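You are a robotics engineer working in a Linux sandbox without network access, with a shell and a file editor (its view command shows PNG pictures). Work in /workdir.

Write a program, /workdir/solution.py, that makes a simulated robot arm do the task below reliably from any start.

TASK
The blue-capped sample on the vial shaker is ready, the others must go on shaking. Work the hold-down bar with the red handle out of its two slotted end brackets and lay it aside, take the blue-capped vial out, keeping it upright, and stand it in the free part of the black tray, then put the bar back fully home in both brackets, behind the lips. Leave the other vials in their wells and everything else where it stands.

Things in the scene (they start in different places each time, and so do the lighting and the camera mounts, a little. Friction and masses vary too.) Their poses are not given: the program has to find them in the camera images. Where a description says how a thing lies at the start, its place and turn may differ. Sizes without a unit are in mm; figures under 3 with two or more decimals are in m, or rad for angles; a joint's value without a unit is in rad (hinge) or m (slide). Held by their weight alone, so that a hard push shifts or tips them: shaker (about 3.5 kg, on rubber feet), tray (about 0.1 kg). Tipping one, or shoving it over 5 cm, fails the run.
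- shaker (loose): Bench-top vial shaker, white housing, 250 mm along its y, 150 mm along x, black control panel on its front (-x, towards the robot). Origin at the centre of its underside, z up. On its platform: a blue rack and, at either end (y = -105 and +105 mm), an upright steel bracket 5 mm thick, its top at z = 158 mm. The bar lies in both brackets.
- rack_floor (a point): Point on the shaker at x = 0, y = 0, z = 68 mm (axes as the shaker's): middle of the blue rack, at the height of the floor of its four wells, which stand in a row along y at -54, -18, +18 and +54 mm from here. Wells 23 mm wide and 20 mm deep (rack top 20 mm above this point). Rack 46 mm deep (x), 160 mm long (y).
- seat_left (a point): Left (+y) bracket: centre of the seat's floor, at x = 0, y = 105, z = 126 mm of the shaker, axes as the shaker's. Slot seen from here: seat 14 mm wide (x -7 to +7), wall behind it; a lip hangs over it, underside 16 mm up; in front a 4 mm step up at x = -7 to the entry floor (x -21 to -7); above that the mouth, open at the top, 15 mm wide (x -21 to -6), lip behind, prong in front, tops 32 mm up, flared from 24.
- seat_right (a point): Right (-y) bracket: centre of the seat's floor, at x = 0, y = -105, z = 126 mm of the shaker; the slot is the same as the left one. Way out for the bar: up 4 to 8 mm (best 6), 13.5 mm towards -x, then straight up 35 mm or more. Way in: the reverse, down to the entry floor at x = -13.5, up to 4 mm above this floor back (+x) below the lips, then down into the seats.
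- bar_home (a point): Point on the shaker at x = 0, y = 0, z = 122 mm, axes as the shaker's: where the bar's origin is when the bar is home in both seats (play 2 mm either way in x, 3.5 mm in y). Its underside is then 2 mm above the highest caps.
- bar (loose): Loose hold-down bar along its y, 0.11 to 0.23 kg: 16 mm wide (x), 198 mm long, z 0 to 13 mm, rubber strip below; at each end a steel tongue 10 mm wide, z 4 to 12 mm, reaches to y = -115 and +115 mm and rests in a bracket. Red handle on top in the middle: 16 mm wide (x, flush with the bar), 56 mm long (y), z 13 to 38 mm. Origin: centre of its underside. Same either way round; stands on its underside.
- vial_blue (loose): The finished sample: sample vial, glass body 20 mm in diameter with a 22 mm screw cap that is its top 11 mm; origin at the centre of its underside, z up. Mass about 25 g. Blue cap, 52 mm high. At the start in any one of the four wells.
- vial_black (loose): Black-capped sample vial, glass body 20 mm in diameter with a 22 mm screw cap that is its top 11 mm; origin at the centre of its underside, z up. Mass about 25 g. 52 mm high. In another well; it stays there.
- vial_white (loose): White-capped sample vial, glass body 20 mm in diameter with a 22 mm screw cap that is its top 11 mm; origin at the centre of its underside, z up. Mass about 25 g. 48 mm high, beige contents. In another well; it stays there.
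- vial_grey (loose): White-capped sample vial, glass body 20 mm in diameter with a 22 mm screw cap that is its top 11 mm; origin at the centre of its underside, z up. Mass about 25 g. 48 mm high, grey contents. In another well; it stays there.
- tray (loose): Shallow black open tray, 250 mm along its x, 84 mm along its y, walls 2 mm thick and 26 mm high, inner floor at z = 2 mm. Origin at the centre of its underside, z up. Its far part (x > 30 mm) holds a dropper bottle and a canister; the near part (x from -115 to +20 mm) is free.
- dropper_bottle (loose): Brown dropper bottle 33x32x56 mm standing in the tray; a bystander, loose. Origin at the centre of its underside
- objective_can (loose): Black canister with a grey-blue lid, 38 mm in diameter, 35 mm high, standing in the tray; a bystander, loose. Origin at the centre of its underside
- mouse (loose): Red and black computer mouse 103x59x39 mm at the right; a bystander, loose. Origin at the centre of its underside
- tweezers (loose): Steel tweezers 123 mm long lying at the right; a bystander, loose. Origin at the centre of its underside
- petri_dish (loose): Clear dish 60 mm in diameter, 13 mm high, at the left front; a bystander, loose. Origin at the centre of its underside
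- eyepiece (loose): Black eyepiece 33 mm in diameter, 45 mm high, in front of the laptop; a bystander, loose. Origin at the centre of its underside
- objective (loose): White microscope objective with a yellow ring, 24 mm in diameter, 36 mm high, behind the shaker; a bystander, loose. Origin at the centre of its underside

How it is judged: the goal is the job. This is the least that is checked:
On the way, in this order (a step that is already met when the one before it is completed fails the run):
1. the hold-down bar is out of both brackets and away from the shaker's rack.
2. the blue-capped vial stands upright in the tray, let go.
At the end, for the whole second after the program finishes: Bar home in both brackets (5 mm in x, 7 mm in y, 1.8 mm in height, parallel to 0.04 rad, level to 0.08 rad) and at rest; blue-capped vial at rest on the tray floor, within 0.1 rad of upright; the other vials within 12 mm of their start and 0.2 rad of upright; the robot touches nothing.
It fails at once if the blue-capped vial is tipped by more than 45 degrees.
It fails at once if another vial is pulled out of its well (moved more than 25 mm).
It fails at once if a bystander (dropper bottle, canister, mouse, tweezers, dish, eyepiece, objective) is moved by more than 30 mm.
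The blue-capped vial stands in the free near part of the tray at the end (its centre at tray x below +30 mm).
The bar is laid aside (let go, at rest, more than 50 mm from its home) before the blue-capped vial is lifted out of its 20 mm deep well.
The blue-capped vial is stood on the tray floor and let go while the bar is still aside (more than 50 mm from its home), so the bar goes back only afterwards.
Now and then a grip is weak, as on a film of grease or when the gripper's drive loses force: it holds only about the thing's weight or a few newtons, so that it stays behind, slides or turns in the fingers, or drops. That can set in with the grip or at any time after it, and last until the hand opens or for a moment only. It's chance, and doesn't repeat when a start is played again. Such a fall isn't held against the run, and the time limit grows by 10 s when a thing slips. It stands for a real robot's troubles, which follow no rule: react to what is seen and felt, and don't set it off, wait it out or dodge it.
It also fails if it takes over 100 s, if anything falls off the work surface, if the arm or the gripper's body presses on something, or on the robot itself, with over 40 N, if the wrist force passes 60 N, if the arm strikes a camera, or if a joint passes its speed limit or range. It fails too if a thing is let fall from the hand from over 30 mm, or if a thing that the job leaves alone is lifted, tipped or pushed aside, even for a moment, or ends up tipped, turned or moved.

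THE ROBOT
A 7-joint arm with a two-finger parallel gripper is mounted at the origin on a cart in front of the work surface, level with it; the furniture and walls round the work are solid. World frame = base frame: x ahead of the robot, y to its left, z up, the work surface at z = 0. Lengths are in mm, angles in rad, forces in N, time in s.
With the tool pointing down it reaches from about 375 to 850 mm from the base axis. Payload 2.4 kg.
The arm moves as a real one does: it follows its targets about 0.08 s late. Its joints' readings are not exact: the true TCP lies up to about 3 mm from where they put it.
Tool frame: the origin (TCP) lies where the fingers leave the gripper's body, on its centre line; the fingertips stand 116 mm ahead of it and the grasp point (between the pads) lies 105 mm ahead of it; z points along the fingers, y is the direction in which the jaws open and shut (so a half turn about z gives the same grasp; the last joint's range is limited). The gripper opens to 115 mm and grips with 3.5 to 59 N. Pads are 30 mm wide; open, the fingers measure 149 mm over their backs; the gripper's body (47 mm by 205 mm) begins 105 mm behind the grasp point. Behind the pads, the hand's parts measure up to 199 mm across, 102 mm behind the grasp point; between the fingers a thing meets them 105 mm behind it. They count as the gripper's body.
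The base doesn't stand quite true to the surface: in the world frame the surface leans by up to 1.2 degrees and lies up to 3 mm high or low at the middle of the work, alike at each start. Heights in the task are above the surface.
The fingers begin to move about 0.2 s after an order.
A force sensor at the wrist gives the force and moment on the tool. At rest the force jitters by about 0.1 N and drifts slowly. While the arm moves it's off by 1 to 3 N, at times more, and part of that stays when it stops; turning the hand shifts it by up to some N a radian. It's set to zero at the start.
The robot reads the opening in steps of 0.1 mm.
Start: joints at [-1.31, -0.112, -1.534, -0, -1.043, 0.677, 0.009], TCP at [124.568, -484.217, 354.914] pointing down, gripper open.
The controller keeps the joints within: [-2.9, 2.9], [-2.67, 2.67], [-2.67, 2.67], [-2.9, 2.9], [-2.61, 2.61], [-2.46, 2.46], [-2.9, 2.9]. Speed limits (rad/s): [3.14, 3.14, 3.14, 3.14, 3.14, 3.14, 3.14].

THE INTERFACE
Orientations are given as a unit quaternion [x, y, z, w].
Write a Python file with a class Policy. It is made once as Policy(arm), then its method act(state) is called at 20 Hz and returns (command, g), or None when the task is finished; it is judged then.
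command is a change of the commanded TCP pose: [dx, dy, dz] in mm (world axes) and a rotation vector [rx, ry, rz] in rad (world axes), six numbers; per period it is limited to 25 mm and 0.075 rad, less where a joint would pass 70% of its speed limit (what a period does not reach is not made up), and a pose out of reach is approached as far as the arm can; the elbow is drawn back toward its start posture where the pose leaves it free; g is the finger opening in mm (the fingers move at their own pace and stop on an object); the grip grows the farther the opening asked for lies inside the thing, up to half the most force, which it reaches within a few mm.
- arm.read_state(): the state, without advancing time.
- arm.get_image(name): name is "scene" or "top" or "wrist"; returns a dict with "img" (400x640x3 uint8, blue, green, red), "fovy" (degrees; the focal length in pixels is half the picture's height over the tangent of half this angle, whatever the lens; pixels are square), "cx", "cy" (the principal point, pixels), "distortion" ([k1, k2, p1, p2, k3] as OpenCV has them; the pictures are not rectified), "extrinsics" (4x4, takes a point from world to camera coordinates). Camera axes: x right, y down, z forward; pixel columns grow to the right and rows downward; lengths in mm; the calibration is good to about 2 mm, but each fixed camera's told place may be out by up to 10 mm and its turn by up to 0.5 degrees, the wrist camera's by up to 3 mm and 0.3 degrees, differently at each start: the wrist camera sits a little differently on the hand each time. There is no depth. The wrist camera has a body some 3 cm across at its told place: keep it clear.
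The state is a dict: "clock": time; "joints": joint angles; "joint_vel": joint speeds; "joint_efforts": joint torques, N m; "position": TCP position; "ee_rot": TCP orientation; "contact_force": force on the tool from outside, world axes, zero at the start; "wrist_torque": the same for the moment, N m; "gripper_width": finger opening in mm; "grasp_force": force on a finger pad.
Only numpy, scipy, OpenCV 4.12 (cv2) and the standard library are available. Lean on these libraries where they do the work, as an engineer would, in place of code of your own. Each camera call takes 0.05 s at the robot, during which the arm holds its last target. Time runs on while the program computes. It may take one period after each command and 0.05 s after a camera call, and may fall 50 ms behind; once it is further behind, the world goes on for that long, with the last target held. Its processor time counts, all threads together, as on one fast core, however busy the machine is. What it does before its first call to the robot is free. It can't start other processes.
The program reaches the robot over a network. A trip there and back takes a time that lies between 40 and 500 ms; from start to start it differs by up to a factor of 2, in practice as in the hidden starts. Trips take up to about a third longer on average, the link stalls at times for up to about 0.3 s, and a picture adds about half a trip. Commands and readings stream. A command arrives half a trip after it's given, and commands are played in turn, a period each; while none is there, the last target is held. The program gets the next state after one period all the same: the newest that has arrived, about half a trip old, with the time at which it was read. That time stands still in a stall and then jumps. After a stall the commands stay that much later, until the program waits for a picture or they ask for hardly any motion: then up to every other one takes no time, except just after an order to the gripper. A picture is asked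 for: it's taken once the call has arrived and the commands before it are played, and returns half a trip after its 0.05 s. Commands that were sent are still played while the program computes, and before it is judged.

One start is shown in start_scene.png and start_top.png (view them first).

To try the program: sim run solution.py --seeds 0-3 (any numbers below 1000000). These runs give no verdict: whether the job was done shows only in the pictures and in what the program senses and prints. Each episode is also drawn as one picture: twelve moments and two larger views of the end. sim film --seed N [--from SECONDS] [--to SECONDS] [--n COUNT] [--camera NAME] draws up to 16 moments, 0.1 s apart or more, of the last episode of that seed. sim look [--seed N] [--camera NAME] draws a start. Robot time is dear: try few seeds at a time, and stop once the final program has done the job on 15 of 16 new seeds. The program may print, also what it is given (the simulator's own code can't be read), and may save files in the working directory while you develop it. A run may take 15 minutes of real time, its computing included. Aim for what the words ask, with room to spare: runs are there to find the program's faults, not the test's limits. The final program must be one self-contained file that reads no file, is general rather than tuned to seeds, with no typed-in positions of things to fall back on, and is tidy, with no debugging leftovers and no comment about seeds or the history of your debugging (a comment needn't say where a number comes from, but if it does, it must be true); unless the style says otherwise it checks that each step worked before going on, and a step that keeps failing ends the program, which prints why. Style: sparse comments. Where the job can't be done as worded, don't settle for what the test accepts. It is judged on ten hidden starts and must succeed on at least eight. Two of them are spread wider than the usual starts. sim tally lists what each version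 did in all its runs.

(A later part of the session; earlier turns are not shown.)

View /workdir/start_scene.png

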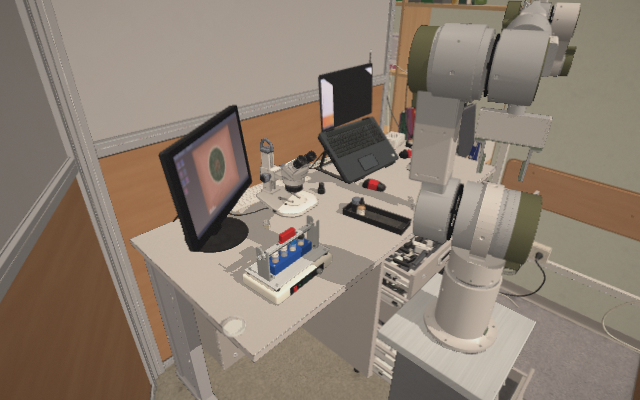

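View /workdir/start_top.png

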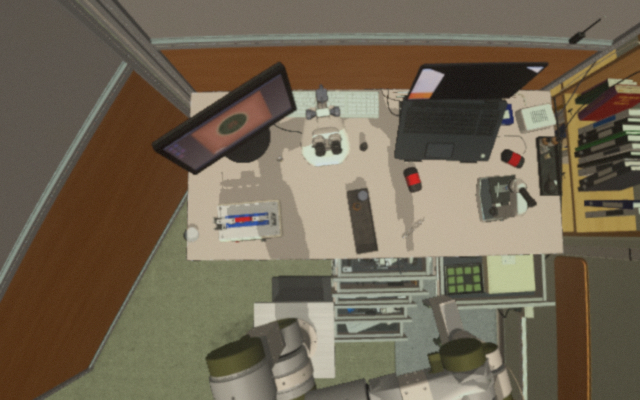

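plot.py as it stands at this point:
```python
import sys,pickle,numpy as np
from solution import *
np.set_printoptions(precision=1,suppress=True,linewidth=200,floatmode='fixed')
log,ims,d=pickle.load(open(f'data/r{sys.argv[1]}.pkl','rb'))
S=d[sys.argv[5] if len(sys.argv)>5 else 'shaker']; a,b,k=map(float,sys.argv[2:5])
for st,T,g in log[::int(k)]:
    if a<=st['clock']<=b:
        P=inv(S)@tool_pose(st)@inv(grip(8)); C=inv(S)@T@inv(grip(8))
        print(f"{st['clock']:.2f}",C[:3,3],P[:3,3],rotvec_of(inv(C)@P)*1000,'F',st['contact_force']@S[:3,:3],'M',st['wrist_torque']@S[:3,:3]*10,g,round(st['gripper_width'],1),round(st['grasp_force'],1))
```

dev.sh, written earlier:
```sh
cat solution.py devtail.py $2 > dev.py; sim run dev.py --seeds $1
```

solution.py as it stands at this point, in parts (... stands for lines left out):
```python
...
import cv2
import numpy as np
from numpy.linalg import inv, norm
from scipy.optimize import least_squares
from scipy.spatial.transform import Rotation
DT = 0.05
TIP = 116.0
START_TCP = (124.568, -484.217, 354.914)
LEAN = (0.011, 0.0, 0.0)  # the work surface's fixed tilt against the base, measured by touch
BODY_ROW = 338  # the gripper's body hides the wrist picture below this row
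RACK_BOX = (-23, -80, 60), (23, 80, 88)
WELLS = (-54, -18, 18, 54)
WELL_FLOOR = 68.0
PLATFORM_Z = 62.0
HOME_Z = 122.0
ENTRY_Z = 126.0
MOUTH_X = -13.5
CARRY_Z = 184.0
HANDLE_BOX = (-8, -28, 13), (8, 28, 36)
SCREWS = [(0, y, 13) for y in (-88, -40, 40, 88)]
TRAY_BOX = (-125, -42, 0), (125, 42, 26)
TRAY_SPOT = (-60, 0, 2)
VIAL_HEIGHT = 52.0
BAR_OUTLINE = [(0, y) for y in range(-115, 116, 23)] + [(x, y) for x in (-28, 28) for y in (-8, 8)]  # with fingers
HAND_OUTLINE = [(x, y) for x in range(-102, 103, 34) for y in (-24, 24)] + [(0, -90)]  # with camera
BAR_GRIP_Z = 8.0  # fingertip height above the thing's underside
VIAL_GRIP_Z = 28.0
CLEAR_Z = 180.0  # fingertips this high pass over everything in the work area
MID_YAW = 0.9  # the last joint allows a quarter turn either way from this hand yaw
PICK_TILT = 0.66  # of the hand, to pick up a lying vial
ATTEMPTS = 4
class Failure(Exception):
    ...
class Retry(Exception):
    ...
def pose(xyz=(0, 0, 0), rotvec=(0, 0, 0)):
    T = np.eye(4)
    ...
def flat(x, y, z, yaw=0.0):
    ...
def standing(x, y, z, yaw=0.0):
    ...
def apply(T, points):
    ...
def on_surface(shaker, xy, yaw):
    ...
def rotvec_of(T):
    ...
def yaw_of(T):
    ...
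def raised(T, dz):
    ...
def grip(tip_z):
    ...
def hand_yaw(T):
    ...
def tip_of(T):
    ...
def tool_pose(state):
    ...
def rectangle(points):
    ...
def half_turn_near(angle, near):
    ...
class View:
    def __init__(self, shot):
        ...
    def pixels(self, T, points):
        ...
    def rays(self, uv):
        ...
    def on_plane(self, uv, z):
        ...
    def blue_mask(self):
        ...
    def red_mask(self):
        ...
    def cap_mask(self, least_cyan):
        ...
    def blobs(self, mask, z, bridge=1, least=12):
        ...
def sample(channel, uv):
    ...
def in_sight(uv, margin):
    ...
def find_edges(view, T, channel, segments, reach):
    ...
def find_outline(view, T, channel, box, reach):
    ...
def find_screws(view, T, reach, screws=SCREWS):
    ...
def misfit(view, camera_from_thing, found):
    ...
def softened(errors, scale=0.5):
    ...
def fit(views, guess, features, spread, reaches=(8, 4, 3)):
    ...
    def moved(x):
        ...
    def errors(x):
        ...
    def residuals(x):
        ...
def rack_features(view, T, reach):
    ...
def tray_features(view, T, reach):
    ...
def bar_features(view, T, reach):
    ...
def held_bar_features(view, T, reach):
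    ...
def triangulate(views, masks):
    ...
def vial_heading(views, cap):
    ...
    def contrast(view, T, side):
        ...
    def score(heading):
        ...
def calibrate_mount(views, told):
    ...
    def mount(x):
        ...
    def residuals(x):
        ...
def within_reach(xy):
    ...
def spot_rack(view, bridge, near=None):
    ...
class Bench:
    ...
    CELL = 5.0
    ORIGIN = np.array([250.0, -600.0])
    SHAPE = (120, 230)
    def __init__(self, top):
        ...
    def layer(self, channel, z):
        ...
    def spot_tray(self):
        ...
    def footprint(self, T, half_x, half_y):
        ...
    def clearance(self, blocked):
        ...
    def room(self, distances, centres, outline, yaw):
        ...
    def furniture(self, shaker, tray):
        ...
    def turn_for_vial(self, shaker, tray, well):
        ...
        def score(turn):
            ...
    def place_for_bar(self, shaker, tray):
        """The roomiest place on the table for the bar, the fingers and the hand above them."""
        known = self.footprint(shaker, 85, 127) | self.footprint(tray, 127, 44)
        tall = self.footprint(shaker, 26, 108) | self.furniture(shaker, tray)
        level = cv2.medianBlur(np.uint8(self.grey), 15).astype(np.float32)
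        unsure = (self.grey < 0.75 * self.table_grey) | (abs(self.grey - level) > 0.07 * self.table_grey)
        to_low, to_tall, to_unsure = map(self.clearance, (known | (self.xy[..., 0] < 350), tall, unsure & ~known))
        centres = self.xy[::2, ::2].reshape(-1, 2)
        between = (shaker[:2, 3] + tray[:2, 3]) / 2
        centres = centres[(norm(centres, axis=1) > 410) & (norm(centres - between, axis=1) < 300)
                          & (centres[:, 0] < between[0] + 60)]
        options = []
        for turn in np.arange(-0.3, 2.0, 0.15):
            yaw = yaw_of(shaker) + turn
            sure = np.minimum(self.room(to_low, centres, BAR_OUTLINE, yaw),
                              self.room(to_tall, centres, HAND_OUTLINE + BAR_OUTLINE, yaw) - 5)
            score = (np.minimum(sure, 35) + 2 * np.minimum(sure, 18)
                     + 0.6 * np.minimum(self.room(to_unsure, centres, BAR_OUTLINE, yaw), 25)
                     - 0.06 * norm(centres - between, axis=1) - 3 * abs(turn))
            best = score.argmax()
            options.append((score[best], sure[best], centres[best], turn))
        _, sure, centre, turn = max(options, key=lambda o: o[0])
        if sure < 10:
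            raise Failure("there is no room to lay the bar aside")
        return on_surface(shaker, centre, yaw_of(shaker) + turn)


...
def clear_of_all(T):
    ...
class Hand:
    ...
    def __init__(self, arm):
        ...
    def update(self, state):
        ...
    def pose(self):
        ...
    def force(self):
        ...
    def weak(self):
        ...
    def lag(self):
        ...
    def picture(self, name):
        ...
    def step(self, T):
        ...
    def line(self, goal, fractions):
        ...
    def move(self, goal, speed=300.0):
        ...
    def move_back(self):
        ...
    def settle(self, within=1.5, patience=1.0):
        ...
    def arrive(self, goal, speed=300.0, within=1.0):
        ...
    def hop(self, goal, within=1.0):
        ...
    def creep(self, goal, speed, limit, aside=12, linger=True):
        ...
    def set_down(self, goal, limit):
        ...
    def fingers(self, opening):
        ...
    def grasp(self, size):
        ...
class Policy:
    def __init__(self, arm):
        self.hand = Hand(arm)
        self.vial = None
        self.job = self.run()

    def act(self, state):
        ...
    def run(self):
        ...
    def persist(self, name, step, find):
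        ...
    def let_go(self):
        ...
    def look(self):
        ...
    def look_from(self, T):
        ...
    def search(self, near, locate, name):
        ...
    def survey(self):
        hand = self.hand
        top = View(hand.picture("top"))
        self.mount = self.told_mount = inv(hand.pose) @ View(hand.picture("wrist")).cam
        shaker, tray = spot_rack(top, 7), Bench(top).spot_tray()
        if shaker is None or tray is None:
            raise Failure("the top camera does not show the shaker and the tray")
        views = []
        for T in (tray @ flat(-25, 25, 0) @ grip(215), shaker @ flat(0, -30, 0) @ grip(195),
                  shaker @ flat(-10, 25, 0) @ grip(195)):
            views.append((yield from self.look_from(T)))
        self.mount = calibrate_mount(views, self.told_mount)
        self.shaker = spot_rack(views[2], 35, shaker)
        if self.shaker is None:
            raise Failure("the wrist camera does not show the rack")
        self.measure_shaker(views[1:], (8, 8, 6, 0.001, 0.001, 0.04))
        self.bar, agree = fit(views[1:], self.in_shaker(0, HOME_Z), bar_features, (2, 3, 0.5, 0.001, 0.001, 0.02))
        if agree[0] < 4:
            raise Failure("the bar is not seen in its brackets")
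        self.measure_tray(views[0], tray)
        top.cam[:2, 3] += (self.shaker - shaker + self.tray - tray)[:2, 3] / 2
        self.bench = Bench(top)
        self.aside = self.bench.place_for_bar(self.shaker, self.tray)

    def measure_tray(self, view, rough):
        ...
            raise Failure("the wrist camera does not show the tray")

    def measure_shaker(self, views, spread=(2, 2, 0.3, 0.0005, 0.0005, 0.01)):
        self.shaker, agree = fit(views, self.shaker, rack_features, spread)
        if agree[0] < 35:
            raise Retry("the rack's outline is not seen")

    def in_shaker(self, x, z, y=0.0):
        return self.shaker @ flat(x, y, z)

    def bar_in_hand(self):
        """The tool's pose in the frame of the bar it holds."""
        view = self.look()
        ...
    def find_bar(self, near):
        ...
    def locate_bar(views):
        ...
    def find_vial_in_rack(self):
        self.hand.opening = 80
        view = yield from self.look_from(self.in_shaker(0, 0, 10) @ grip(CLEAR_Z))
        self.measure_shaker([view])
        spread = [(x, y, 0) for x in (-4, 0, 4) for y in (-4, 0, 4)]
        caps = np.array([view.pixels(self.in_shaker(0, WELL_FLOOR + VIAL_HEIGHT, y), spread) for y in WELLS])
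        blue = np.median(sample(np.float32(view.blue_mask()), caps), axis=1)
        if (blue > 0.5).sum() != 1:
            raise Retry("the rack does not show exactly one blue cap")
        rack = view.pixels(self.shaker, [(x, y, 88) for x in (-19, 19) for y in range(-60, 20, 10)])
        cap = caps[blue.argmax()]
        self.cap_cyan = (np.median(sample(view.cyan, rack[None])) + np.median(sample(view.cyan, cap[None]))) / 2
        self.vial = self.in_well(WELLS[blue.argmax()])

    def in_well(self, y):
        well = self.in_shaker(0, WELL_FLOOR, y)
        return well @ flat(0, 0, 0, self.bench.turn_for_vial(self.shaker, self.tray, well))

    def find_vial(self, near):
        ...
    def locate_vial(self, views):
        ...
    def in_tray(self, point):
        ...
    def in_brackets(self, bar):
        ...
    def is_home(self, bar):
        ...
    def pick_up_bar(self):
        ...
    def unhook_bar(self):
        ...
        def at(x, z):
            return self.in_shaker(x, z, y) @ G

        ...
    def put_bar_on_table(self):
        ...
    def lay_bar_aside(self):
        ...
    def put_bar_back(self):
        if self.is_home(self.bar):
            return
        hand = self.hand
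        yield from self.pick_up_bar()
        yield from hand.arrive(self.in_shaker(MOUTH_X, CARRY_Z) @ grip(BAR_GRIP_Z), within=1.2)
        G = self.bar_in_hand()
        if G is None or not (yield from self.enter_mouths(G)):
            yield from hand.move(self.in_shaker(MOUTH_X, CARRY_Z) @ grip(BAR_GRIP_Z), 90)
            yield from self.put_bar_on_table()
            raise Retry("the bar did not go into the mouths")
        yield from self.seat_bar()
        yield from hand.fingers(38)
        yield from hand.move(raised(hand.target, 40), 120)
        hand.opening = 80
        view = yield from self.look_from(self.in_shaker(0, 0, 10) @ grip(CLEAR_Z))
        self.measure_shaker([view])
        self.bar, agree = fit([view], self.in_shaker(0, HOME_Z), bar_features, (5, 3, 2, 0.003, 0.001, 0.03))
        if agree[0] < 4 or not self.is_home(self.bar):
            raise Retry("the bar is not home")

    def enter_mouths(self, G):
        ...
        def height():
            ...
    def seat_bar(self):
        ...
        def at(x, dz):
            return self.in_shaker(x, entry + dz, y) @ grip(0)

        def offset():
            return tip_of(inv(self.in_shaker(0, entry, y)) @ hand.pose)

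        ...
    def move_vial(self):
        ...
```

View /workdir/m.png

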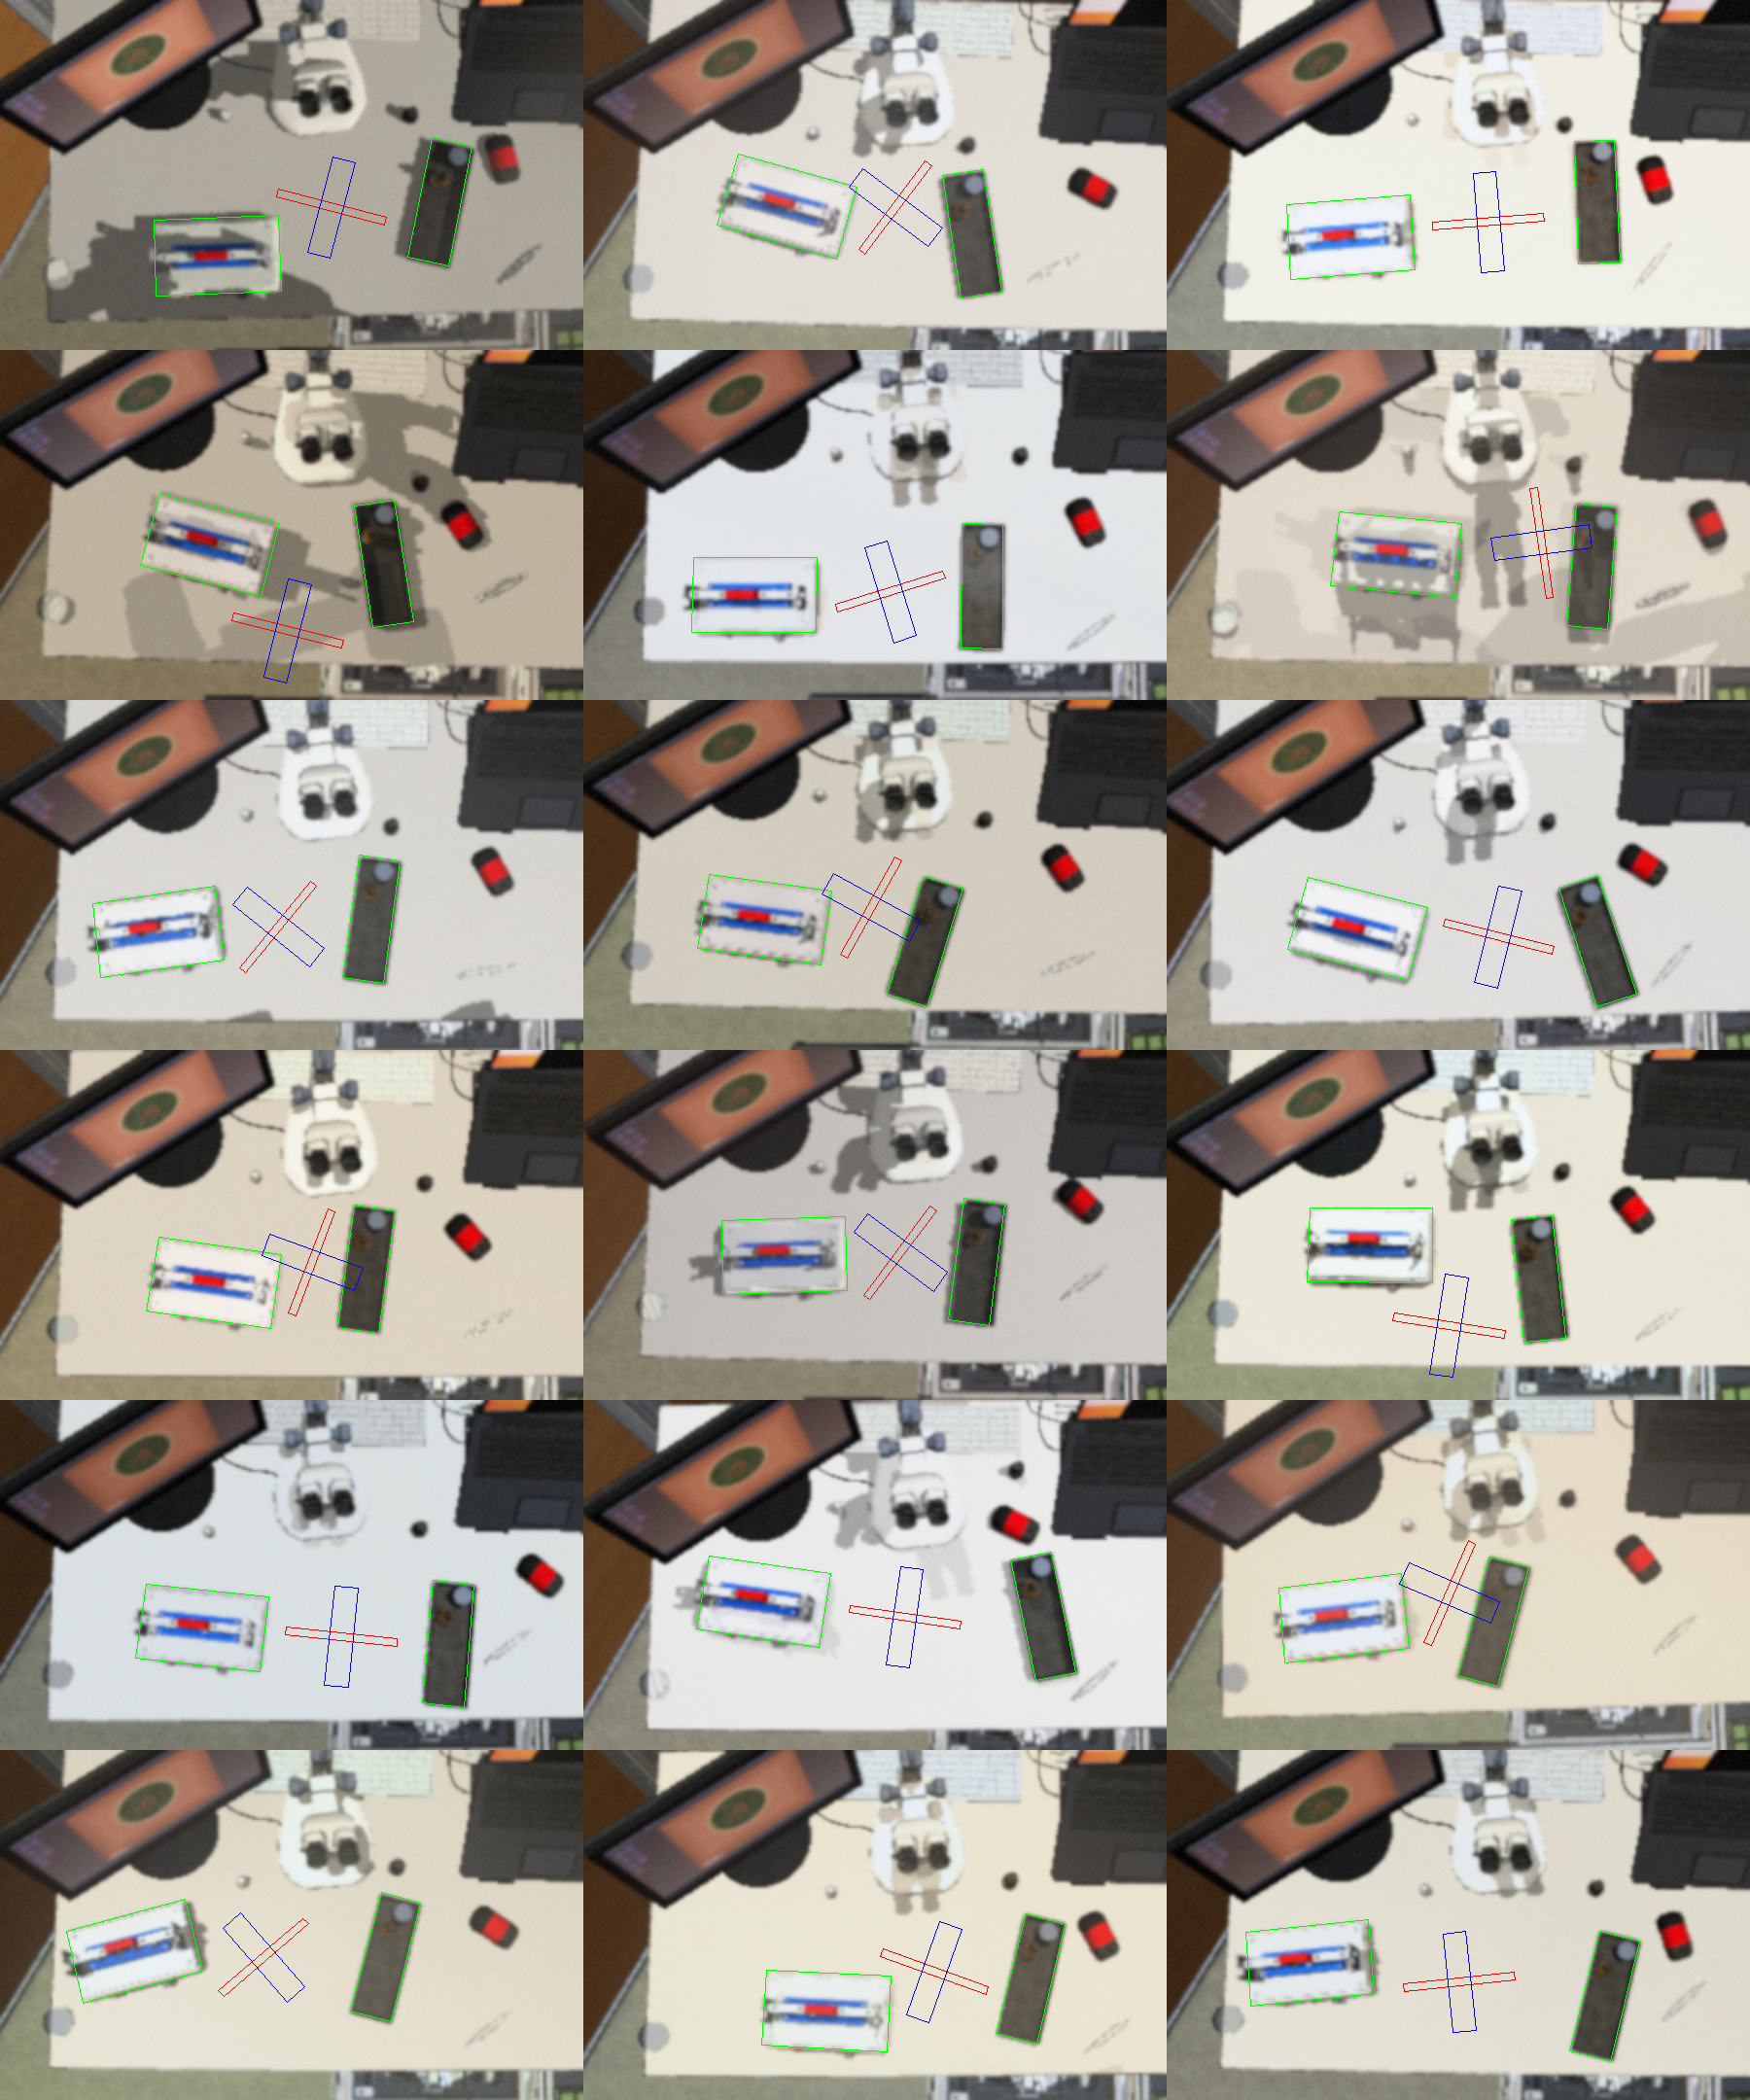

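```bash
cd /workdir; python3 - <<'E'
import re
h=open('head.py').read()
h=h.replace('''0.07 * self.table_grey)
''','''0.07 * self.table_grey)
        unsure |= self.xy[..., 0] > self.xy[known, 0].max() + 30
''')
open('head.py','w').write(h)
t=open('tail.py').read()
for a,b in [("def in_shaker(self, x, z, y=0.0)","def in_shaker(self, x, y, z)"),
("in_shaker(0, HOME_Z)","in_shaker(0, 0, HOME_Z)"),("in_shaker(0, 0, 10)","in_shaker(0, 10, 0)"),
("in_shaker(0, WELL_FLOOR + VIAL_HEIGHT, y)","in_shaker(0, y, WELL_FLOOR + VIAL_HEIGHT)"),("in_shaker(0, WELL_FLOOR, y)","in_shaker(0, y, WELL_FLOOR)"),
("in_shaker(x, z, y)","in_shaker(x, y, z)"),("in_shaker(MOUTH_X, ","in_shaker(MOUTH_X, 0, "),("in_shaker(x, entry + dz, y)","in_shaker(x, y, entry + dz)"),("in_shaker(0, entry, y)","in_shaker(0, y, entry)"),
("aside=","overall="),("+ aside:","+ overall:"),
("        self.vial = None\n","        self.mount = self.told_mount = self.bench = self.cap_cyan = None\n        self.shaker = self.tray = self.bar = self.aside = self.vial = None\n"),
("        self.bar, agree = fit(views[1:], self.in_shaker(0, 0, HOME_Z), bar_features, (2, 3, 0.5, 0.001, 0.001, 0.02))","        self.bar, agree = fit(views[1:], self.in_shaker(0, 0, HOME_Z), bar_features, (2, 3, 0.5, 0.001, 0.001, 0.02))")]:
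    assert a in t,a
    t=t.replace(a,b)
open('tail.py','w').write(t)
E
cat head.py tail.py > solution.py; grep -n "in_shaker(" solution.py; awk 'length>120' solution.py; sh dev.sh 20; sh dev.sh 34-36
```

```text
695:        self.bar, agree = fit(views[1:], self.in_shaker(0, 0, HOME_Z), bar_features, (2, 3, 0.5, 0.001, 0.001, 0.02))
719:    def in_shaker(self, x, y, z):
752:        view = yield from self.look_from(self.in_shaker(0, 10, 0) @ grip(CLEAR_Z))
755:        caps = np.array([view.pixels(self.in_shaker(0, y, WELL_FLOOR + VIAL_HEIGHT), spread) for y in WELLS])
765:        well = self.in_shaker(0, y, WELL_FLOOR)
825:            return self.in_shaker(x, y, z) @ G
865:        yield from hand.arrive(self.in_shaker(MOUTH_X, 0, CARRY_Z) @ grip(BAR_GRIP_Z), within=1.2)
868:            yield from hand.move(self.in_shaker(MOUTH_X, 0, CARRY_Z) @ grip(BAR_GRIP_Z), 90)
875:        view = yield from self.look_from(self.in_shaker(0, 10, 0) @ grip(CLEAR_Z))
877:        self.bar, agree = fit([view], self.in_shaker(0, 0, HOME_Z), bar_features, (5, 3, 2, 0.003, 0.001, 0.03))
888:        yield from hand.move(self.in_shaker(MOUTH_X, 0, 164) @ G, 70)
889:        if not (yield from hand.creep(self.in_shaker(MOUTH_X, 0, ENTRY_Z + 5) @ G, 22, 5, linger=False)):
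893:        yield from hand.creep(self.in_shaker(MOUTH_X, 0, ENTRY_Z - 3.5) @ G, 7, 5)
901:            return self.in_shaker(x, y, entry + dz) @ grip(0)
904:            return tip_of(inv(self.in_shaker(0, y, entry)) @ hand.pose)
seed 20: ran (50.3 s, 0.33 s of it while the program computed)
  peaks (forces smoothed over 0.04 s; joint_speed as a share of its limit): {'wrist_N': 12.72, 'joint_speed': 0.51}
  printed:
    [6.1] rack_features [79.5] [ 0.1 -0.5  4.6] [-0. -0. -0.]
    [6.1] bar_features [ 6.  51.5] [-0.3 -2.1  0.8] [ 0. -0.  8.]
    [6.1] tray_features [103.] [-2.8  9.9  0.1] [ 0. -0.  9.]
    [7.2] bar_features [ 6. 50.] [-0.2  0.1  0.3] [-0. -0.  4.]
    [9.9] held_bar_features [ 4. 10.] [-0.   1.4 -0.1] [-0. -0. -0.]
    [11.3] WEAK 17.678478956222534
    [16.9] touch, short of goal by [ 0.2 -0.2  7.9] tip at [ 500.2 -180.3   12.7] [-2.7  1.6 10.2]
    [18.7] bar_features [ 6. 48.] [-0.   0.8  2.1] [ 0. -0. -0.]
    [20.9] rack_features [96.] [ 0.1 -0.   0.2] [ 0. -0. -1.]
    [30.4] touch, short of goal by [ 0.2 -0.4  5. ] tip at [ 487.  -370.7   29.8] [-0.4  0.6  6.3]
    [35.3] bar_features [ 6. 48.] [ 0.1 -0.1  0.1] [ 0. -0. -1.]
    [40.6] held_bar_features [ 4. 10.] [-0.   0.4 -1.2] [-0. -0. -0.]
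    [43.6] touch, short of goal by [ 0.4 -0.2  3.9] tip at [436.2  72.3 140.4] [-1.1 -0.4  6.9]
    [46.9] touch, short of goal by [ 0.4 -0.1  3.1] tip at [449.7  72.4 136.6] [-0.7 -0.2  3.2]
    [48.9] rack_features [80.] [-0.1 -0.   0.1] [0. 0. 1.]
    [48.9] bar_features [ 8. 49.] [ 0.9 -1.2  0.7] [-1. -0.  4.]
    [48.9] done
    [48.9] id 356703
seed 20 drawn, picture: /workdir/pics/film_14_20.png
1 run
seed 34: ran (54.51 s, 0.29 s of it while the program computed)
  peaks (forces smoothed over 0.04 s; joint_speed as a share of its limit): {'wrist_N': 10.61, 'joint_speed': 0.52}
  printed:
    [5.8] rack_features [79.5] [-0.6 -0.3  5.3] [-0. -0. -1.]
    [5.8] bar_features [ 6. 52.] [-0.3  1.1 -0.2] [-0. -0.  4.]
    [5.8] tray_features [100.] [4.  7.6 0. ] [ 0. -0. 11.]
    [6.9] bar_features [ 6. 50.] [0.1 0.2 0.4] [ 0. -0. -1.]
    [9.9] held_bar_features [ 4. 10.] [-0.1  1.   0.3] [-0. -0. -0.]
    [20.8] bar_features [ 6. 49.] [-0.4  0.4  1.2] [0. 0. 0.]
    [23.6] rack_features [98.] [ 0.1 -0.1  0.3] [ 0.  0. -0.]
    [32.5] touch, short of goal by [ 0.2 -0.   4.3] tip at [ 443.8 -122.2   31.5] [-0.7  0.   4. ]
    [38.1] bar_features [ 6. 48.] [-0. -0.  0.] [ 0. -0. -1.]
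    [44.1] held_bar_features [ 3. 10.] [-0.1  0.5 -1.2] [-0. -0. -0.]
    [47.3] touch, short of goal by [ 0.5 -0.1  3.3] tip at [504.6 163.1 140.5] [-1.  -0.6  7.4]
    [50.8] touch, short of goal by [0.5 0.1 3.1] tip at [518.  164.5 136.6] [-1.4 -0.3  5. ]
    [53.1] rack_features [80.] [-0.  -0.   0.1] [0. 0. 0.]
    [53.1] bar_features [ 8. 50.] [ 0.5 -0.7 -0.5] [-0. -0. -0.]
    [53.1] done
    [53.1] id 515975
seed 35: ran (53.56 s, 0.3 s of it while the program computed)
  peaks (forces smoothed over 0.04 s; joint_speed as a share of its limit): {'wrist_N': 9.47, 'joint_speed': 0.39}
  printed:
    [6.6] rack_features [80.5] [ 0.  -0.9  7. ] [-0.  0. -0.]
    [6.6] bar_features [ 6. 52.] [-1.2 -2.1 -0.9] [-0. -0.  4.]
    [6.6] tray_features [106.] [-2. -1.  0.] [-0. -0.  5.]
    [7.9] bar_features [ 6. 50.] [0.  0.3 0.4] [ 0. -0. -1.]
    [10.9] held_bar_features [ 4. 10.] [-0.   0.5  0.5] [-0. -0. -0.]
    [18.2] touch, short of goal by [0.1 0.1 3.7] tip at [550.   -9.9  10.9] [-1.7  1.1  3.4]
    [20.1] bar_features [ 6. 48.] [-0.  -0.   0.8] [ 0. -0.  0.]
    [22.2] rack_features [98.] [ 0.  -0.1  0.3] [ 0. -0. -0.]
    [26.7] WEAK 5.068030580878258
    [32.2] touch, short of goal by [ 0.4 -0.2  6.9] tip at [ 490.2 -245.9   33.5] [-0.4  0.6  5.2]
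    [37.2] bar_features [ 6. 48.] [0.1 0.  0. ] [ 0. -0. -1.]
    [42.4] held_bar_features [ 4. 10.] [-0.1  0.6 -1.5] [-0. -0. -0.]
    [52.2] rack_features [80.] [ 0.  -0.1  0. ] [ 0.  0. -0.]
    [52.2] bar_features [ 8. 52.] [ 0.4 -0.5 -1.5] [-1. -0. -1.]
    [52.2] done
    [52.2] id 106346
seed 36: ran (51.78 s, 0.26 s of it while the program computed)
  peaks (forces smoothed over 0.04 s; joint_speed as a share of its limit): {'wrist_N': 13.74, 'joint_speed': 0.4}
  printed:
    [6.0] rack_features [80.5] [-0.1  0.4  3.7] [-0.  0.  2.]
    [6.0] bar_features [ 6. 52.] [ 0.  -0.1 -0.2] [ 0. -0.  3.]
    [6.0] tray_features [116.] [5.3 2.  0. ] [ 0. -0. 12.]
    [7.2] bar_features [ 5. 48.] [-0.1  0.2  0.4] [ 0. -0.  0.]
    [10.0] held_bar_features [ 4. 10.] [-0.   1.   0.1] [-0. -0.  0.]
    [17.5] touch, short of goal by [ 0.2 -0.   5. ] tip at [ 530.2 -170.1    9.3] [-2.4  0.5  8.8]
    [19.4] bar_features [ 6. 48.] [0.1 0.4 2. ] [ 0. -0.  1.]
    [21.6] rack_features [95.] [ 0.  -0.1  0.1] [ 0. -0. -0.]
    [31.1] touch, short of goal by [ 0.2 -0.4  4.8] tip at [ 457.7 -355.5   29.1] [-0.9  0.3  5.2]
    [36.0] bar_features [ 6. 48.] [0.  0.  0.1] [ 0. -0. -0.]
    [41.5] held_bar_features [ 4. 10.] [-0.   0.8 -1.9] [-0. -0. -0.]
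    [44.7] touch, short of goal by [ 0.2 -0.3  3. ] tip at [437.2  45.2 139.2] [-1.5 -0.3  6.2]
    [48.2] touch, short of goal by [ 0.3 -0.2  3.1] tip at [450.8  44.2 135.3] [-1.5  0.   6.9]
    [50.4] rack_features [82.] [ 0.  -0.3  0.1] [ 0. -0. -0.]
    [50.4] bar_features [ 8. 52.] [ 0.5 -1.1 -0.6] [ 0. -0. -1.]
    [50.4] done
    [50.4] id 45221
seed 34 drawn, picture: /workdir/pics/film_17_34.png
seed 35 drawn, picture: /workdir/pics/film_17_35.png
seed 36 drawn, picture: /workdir/pics/film_17_36.png
3 run
```

```bash
cd /workdir; python3 plot.py 515975 16.5 20 4 aside; python3 plot.py 106346 43 51 5
```

View /workdir/pics/film_17_35.png

```text
16.62 [ 0.2  0.1 23.2] [ 0.1  0.3 31.2] [ 0.7  0.4 -0.3] F [ 0.3  0.5 -1.3] M [ 0.8 -0.1  0.0] 6 15.9 28.9
16.82 [ 0.2  0.1 17.3] [ 0.1 -1.1 27.2] [-3.1  0.1 -0.2] F [ 0.8 -0.1 -1.2] M [ 0.0 -0.1  0.1] 6 15.9 28.9
17.02 [ 0.1  0.1 11.4] [-0.1 -0.2 19.7] [-0.7  0.4 -0.1] F [-0.0 -0.5 -1.0] M [-0.1 -0.1  0.1] 6 15.9 28.9
17.22 [0.1 0.0 5.5] [-0.2 -0.0 13.4] [-0.1  0.5 -0.3] F [-0.2 -0.6 -1.6] M [-0.1 -0.1  0.0] 6 15.9 28.9
17.42 [0.0 0.0 2.8] [-0.2 -0.0  7.5] [-0.1  0.5 -0.2] F [ 0.3 -0.1 -1.1] M [-0.2 -0.1 -0.0] 6 15.9 28.9
17.62 [0.0 0.0 1.3] [-0.4  0.7  2.8] [ 1.5  0.7 -0.2] F [ 0.1  0.4 -1.4] M [ 0.4 -0.2  0.0] 6 15.9 28.9
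17.82 [-0.0 -0.0 -0.3] [-0.3 -0.4  2.1] [-0.7  0.5 -0.2] F [-0.2  0.1 -1.6] M [-0.1 -0.2  0.0] 6 15.9 28.9
18.02 [-0.0 -0.0 -1.9] [-0.3 -0.1  0.3] [-0.2  0.6 -0.2] F [ 0.1 -0.1 -1.8] M [-0.1 -0.1  0.0] 6 15.9 28.9
18.22 [-0.0 -0.0 -3.4] [-0.3 -0.2 -0.6] [-0.1  0.6 -0.2] F [-0.1  0.7  2.8] M [1.7 0.7 0.0] 6 15.9 28.9
18.42 [-0.0 -0.0 -5.0] [-0.3 -0.8 -2.5] [-1.5  0.4 -0.2] F [-0.6  0.1  2.5] M [0.0 1.9 0.1] 6 15.9 28.9
18.62 [-0.0 -0.0 -5.0] [-0.3 -0.5 -4.3] [-1.1  0.3 -0.3] F [-0.7 -0.3  2.2] M [-0.6  2.5  0.2] 6 15.9 28.9
18.82 [-0.0 -0.0 -5.0] [-0.3 -0.3 -5.1] [-0.6  0.2 -0.3] F [-1.2 -0.4  1.6] M [-1.2  3.1  0.2] 38 15.9 28.9
19.02 [-0.0 -0.0 -5.0] [-0.3 -0.3 -5.1] [-0.6  0.2 -0.4] F [-1.4 -0.5  1.8] M [-1.2  3.7  0.2] 38 15.9 28.9
19.22 [-0.0 -0.0 -5.0] [ 0.7  0.5 -5.6] [ 1.1 -1.4 -0.6] F [ 0.7  0.1 -0.1] M [ 0.2 -0.6 -0.0] 38 23.5 0.0
19.42 [-0.0 -0.0 -5.0] [ 0.4  0.5 -5.6] [ 1.0 -1.2 -0.9] F [ 0.3  0.1 -0.4] M [-0.0 -0.0  0.0] 38 37.6 0.0
19.62 [-0.0 -0.0 -1.4] [ 0.4  0.5 -5.6] [ 0.9 -1.2 -0.9] F [ 0.1 -0.1 -0.1] M [-0.0 -0.0  0.0] 38 38.0 0.0
19.82 [ 0.2  0.1 18.3] [ 0.5  0.5 -5.5] [ 0.8 -1.3 -0.8] F [ 0.4 -0.1 -0.1] M [-0.0 -0.2 -0.1] 38 38.0 0.0
43.15 [-13.5  -0.5 158.9] [-13.0  -0.5 164.6] [-0.3 -1.2 -0.5] F [ 0.6 -0.1 -1.1] M [-0.0 -0.4 -0.0] 6 15.9 21.2
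43.40 [-13.5  -0.5 153.4] [-13.5  -0.7 158.4] [-0.4  0.0 -0.4] F [-0.3 -0.1 -2.1] M [-0.1 -0.0  0.1] 6 15.9 21.2
43.65 [-13.5  -0.5 147.9] [-13.5  -0.7 152.9] [-0.4 -0.1 -0.4] F [-0.1  0.4 -1.6] M [ 0.0 -0.2 -0.0] 6 15.9 21.2
43.90 [-13.5  -0.5 142.4] [-13.4  -0.8 147.4] [-0.4 -0.1 -0.4] F [ 0.3 -0.2 -1.6] M [-0.1 -0.2 -0.0] 6 15.9 21.2
44.15 [-13.5  -0.5 136.9] [-13.4  -0.9 141.9] [-0.4 -0.1 -0.5] F [-0.1  0.5 -1.3] M [ 0.1 -0.2  0.0] 6 15.9 21.2
44.40 [-13.5  -0.5 132.2] [-13.4  -0.9 136.4] [-0.4 -0.1 -0.6] F [ 0.7  0.1 -1.7] M [-0.0 -0.2  0.1] 6 15.9 21.2
44.65 [-13.5  -0.5 130.5] [-13.8  -1.1 131.6] [-0.5  1.0 -0.7] F [-0.1  0.2 -1.6] M [-0.1  0.1  0.0] 6 15.9 21.2
44.90 [-13.5  -0.5 128.8] [-13.4  -1.0 130.5] [-0.4 -0.3 -0.7] F [ 0.3 -0.0 -1.6] M [-0.0 -0.1  0.1] 6 15.9 21.2
45.15 [-13.5  -0.5 127.1] [-13.4  -0.8 128.6] [ 0.0 -0.1 -0.8] F [ 0.5 -0.0 -1.6] M [-0.1 -0.1 -0.0] 6 15.9 21.2
45.40 [-13.5  -0.5 125.4] [-13.5  -0.8 126.9] [ 0.1  0.0 -0.8] F [ 0.2  0.3 -1.5] M [ 0.1 -0.1  0.0] 6 15.9 21.2
45.65 [-13.5  -0.5 124.0] [-13.0  -0.8 125.9] [ 0.2 -1.1 -0.8] F [-0.1  0.2  1.7] M [ 0.1  0.8 -0.1] 6 15.9 21.2
45.90 [-13.5  -0.5 124.0] [-13.1  -0.8 124.1] [ 0.1 -0.9 -0.8] F [0.1 0.1 1.7] M [ 0.2 -0.6  0.1] 6 15.9 21.2
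46.15 [-13.5  -0.5 126.3] [-13.0  -0.8 124.1] [ 0.2 -0.9 -0.8] F [0.2 0.1 1.5] M [ 0.1 -0.7  0.1] 6 15.9 21.2
46.40 [-13.5  -0.5 126.8] [-13.0  -0.8 124.1] [ 0.2 -0.9 -0.8] F [0.2 0.2 1.5] M [ 0.3 -0.5  0.1] 6 15.9 21.2
46.65 [-13.5  -0.5 126.8] [-14.4  -1.0 124.1] [-0.3  2.6 -0.9] F [-0.1 -0.1 -1.1] M [ 0.2 -0.3 -0.1] 6 15.9 21.2
46.90 [-12.4  -0.5 126.8] [-13.9  -0.9 125.3] [-0.3  1.9 -0.8] F [-0.0  0.1 -1.5] M [-0.1 -0.1  0.1] 6 15.9 21.2
47.15 [ -9.7  -0.5 126.7] [-12.5  -0.4 127.5] [ 0.1 -0.5  0.0] F [-0.1  0.4 -2.1] M [0.1 0.0 0.0] 6 15.9 21.2
47.40 [ -7.0  -0.5 126.6] [-10.7  -0.1 127.6] [-0.1  0.9  0.6] F [-0.1  0.1 -1.3] M [-0.1 -0.0 -0.0] 6 15.9 21.2
47.65 [ -4.3  -0.5 126.5] [ -7.2   0.4 126.6] [-0.0  0.5  1.4] F [-0.3 -0.2 -1.7] M [-0.0 -0.2  0.0] 6 15.9 21.2
47.90 [ -1.6  -0.5 126.4] [ -4.4   0.9 126.4] [0.0 0.2 2.1] F [-0.3 -0.0 -1.9] M [ 0.0 -0.2  0.0] 6 15.9 21.2
48.15 [ -0.0  -0.5 126.3] [ -1.5   0.1 126.3] [0.0 0.1 0.7] F [ 0.1  0.2 -1.6] M [ 0.1 -0.2  0.1] 6 15.9 21.2
48.40 [ -0.0  -0.5 125.9] [  0.0  -0.5 126.2] [ 0.0  0.1 -0.2] F [-0.2  0.3 -1.9] M [0.0 0.1 0.0] 6 15.9 21.2
48.65 [ -0.0  -0.5 123.7] [  0.1  -0.5 126.2] [ 0.1 -0.1 -0.2] F [-0.1  0.2 -1.7] M [ 0.1 -0.0  0.0] 6 15.9 21.2
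48.90 [ -0.0  -0.5 121.4] [  0.5  -0.5 125.5] [ 0.1 -0.1 -0.3] F [-0.2  0.6 -1.8] M [ 0.2 -0.0  0.1] 6 15.9 21.2
49.15 [ -0.0  -0.5 119.2] [  0.1  -0.6 121.9] [-0.0  0.3 -0.4] F [ 0.0 -0.5 -1.5] M [ 0.0 -0.0 -0.0] 6 15.9 21.2
49.40 [ -0.0  -0.5 117.0] [  0.4  -0.5 120.0] [ 0.1 -0.8 -0.3] F [-0.5 -0.0  1.6] M [-0.1  1.2 -0.0] 6 15.9 21.2
49.65 [ -0.0  -0.5 117.0] [  0.5  -0.5 117.3] [ 0.2 -1.2 -0.4] F [0.4 0.0 1.3] M [ 0.1 -0.6  0.1] 6 15.9 21.2
49.90 [ -0.0  -0.5 117.0] [  0.5  -0.6 117.1] [ 0.2 -1.1 -0.4] F [ 0.4 -0.0  1.2] M [ 0.1 -0.9  0.1] 38 15.9 21.2
50.15 [ -0.0  -0.5 117.0] [  0.1  -0.6 116.7] [ 0.0 -0.1 -0.4] F [-0.1 -0.0 -0.2] M [ 0.0 -0.1  0.0] 38 22.6 0.0
50.40 [ -0.0  -0.5 117.0] [ -0.0  -0.6 116.6] [ 0.0  0.0 -0.5] F [0.0 0.0 0.1] M [ 0.1 -0.2 -0.1] 38 37.9 0.0
50.65 [  0.0  -0.4 129.0] [ -0.0  -0.6 116.7] [ 0.0 -0.0 -0.4] F [-0.1  0.1  0.0] M [ 0.0 -0.1  0.1] 38 38.0 0.0
50.90 [  0.1  -0.1 153.5] [ -3.3  -1.1 124.3] [-1.4 10.3 -0.4] F [ 0.6  0.2 -1.3] M [-0.1  0.3 -0.0] 38 38.0 0.0
```

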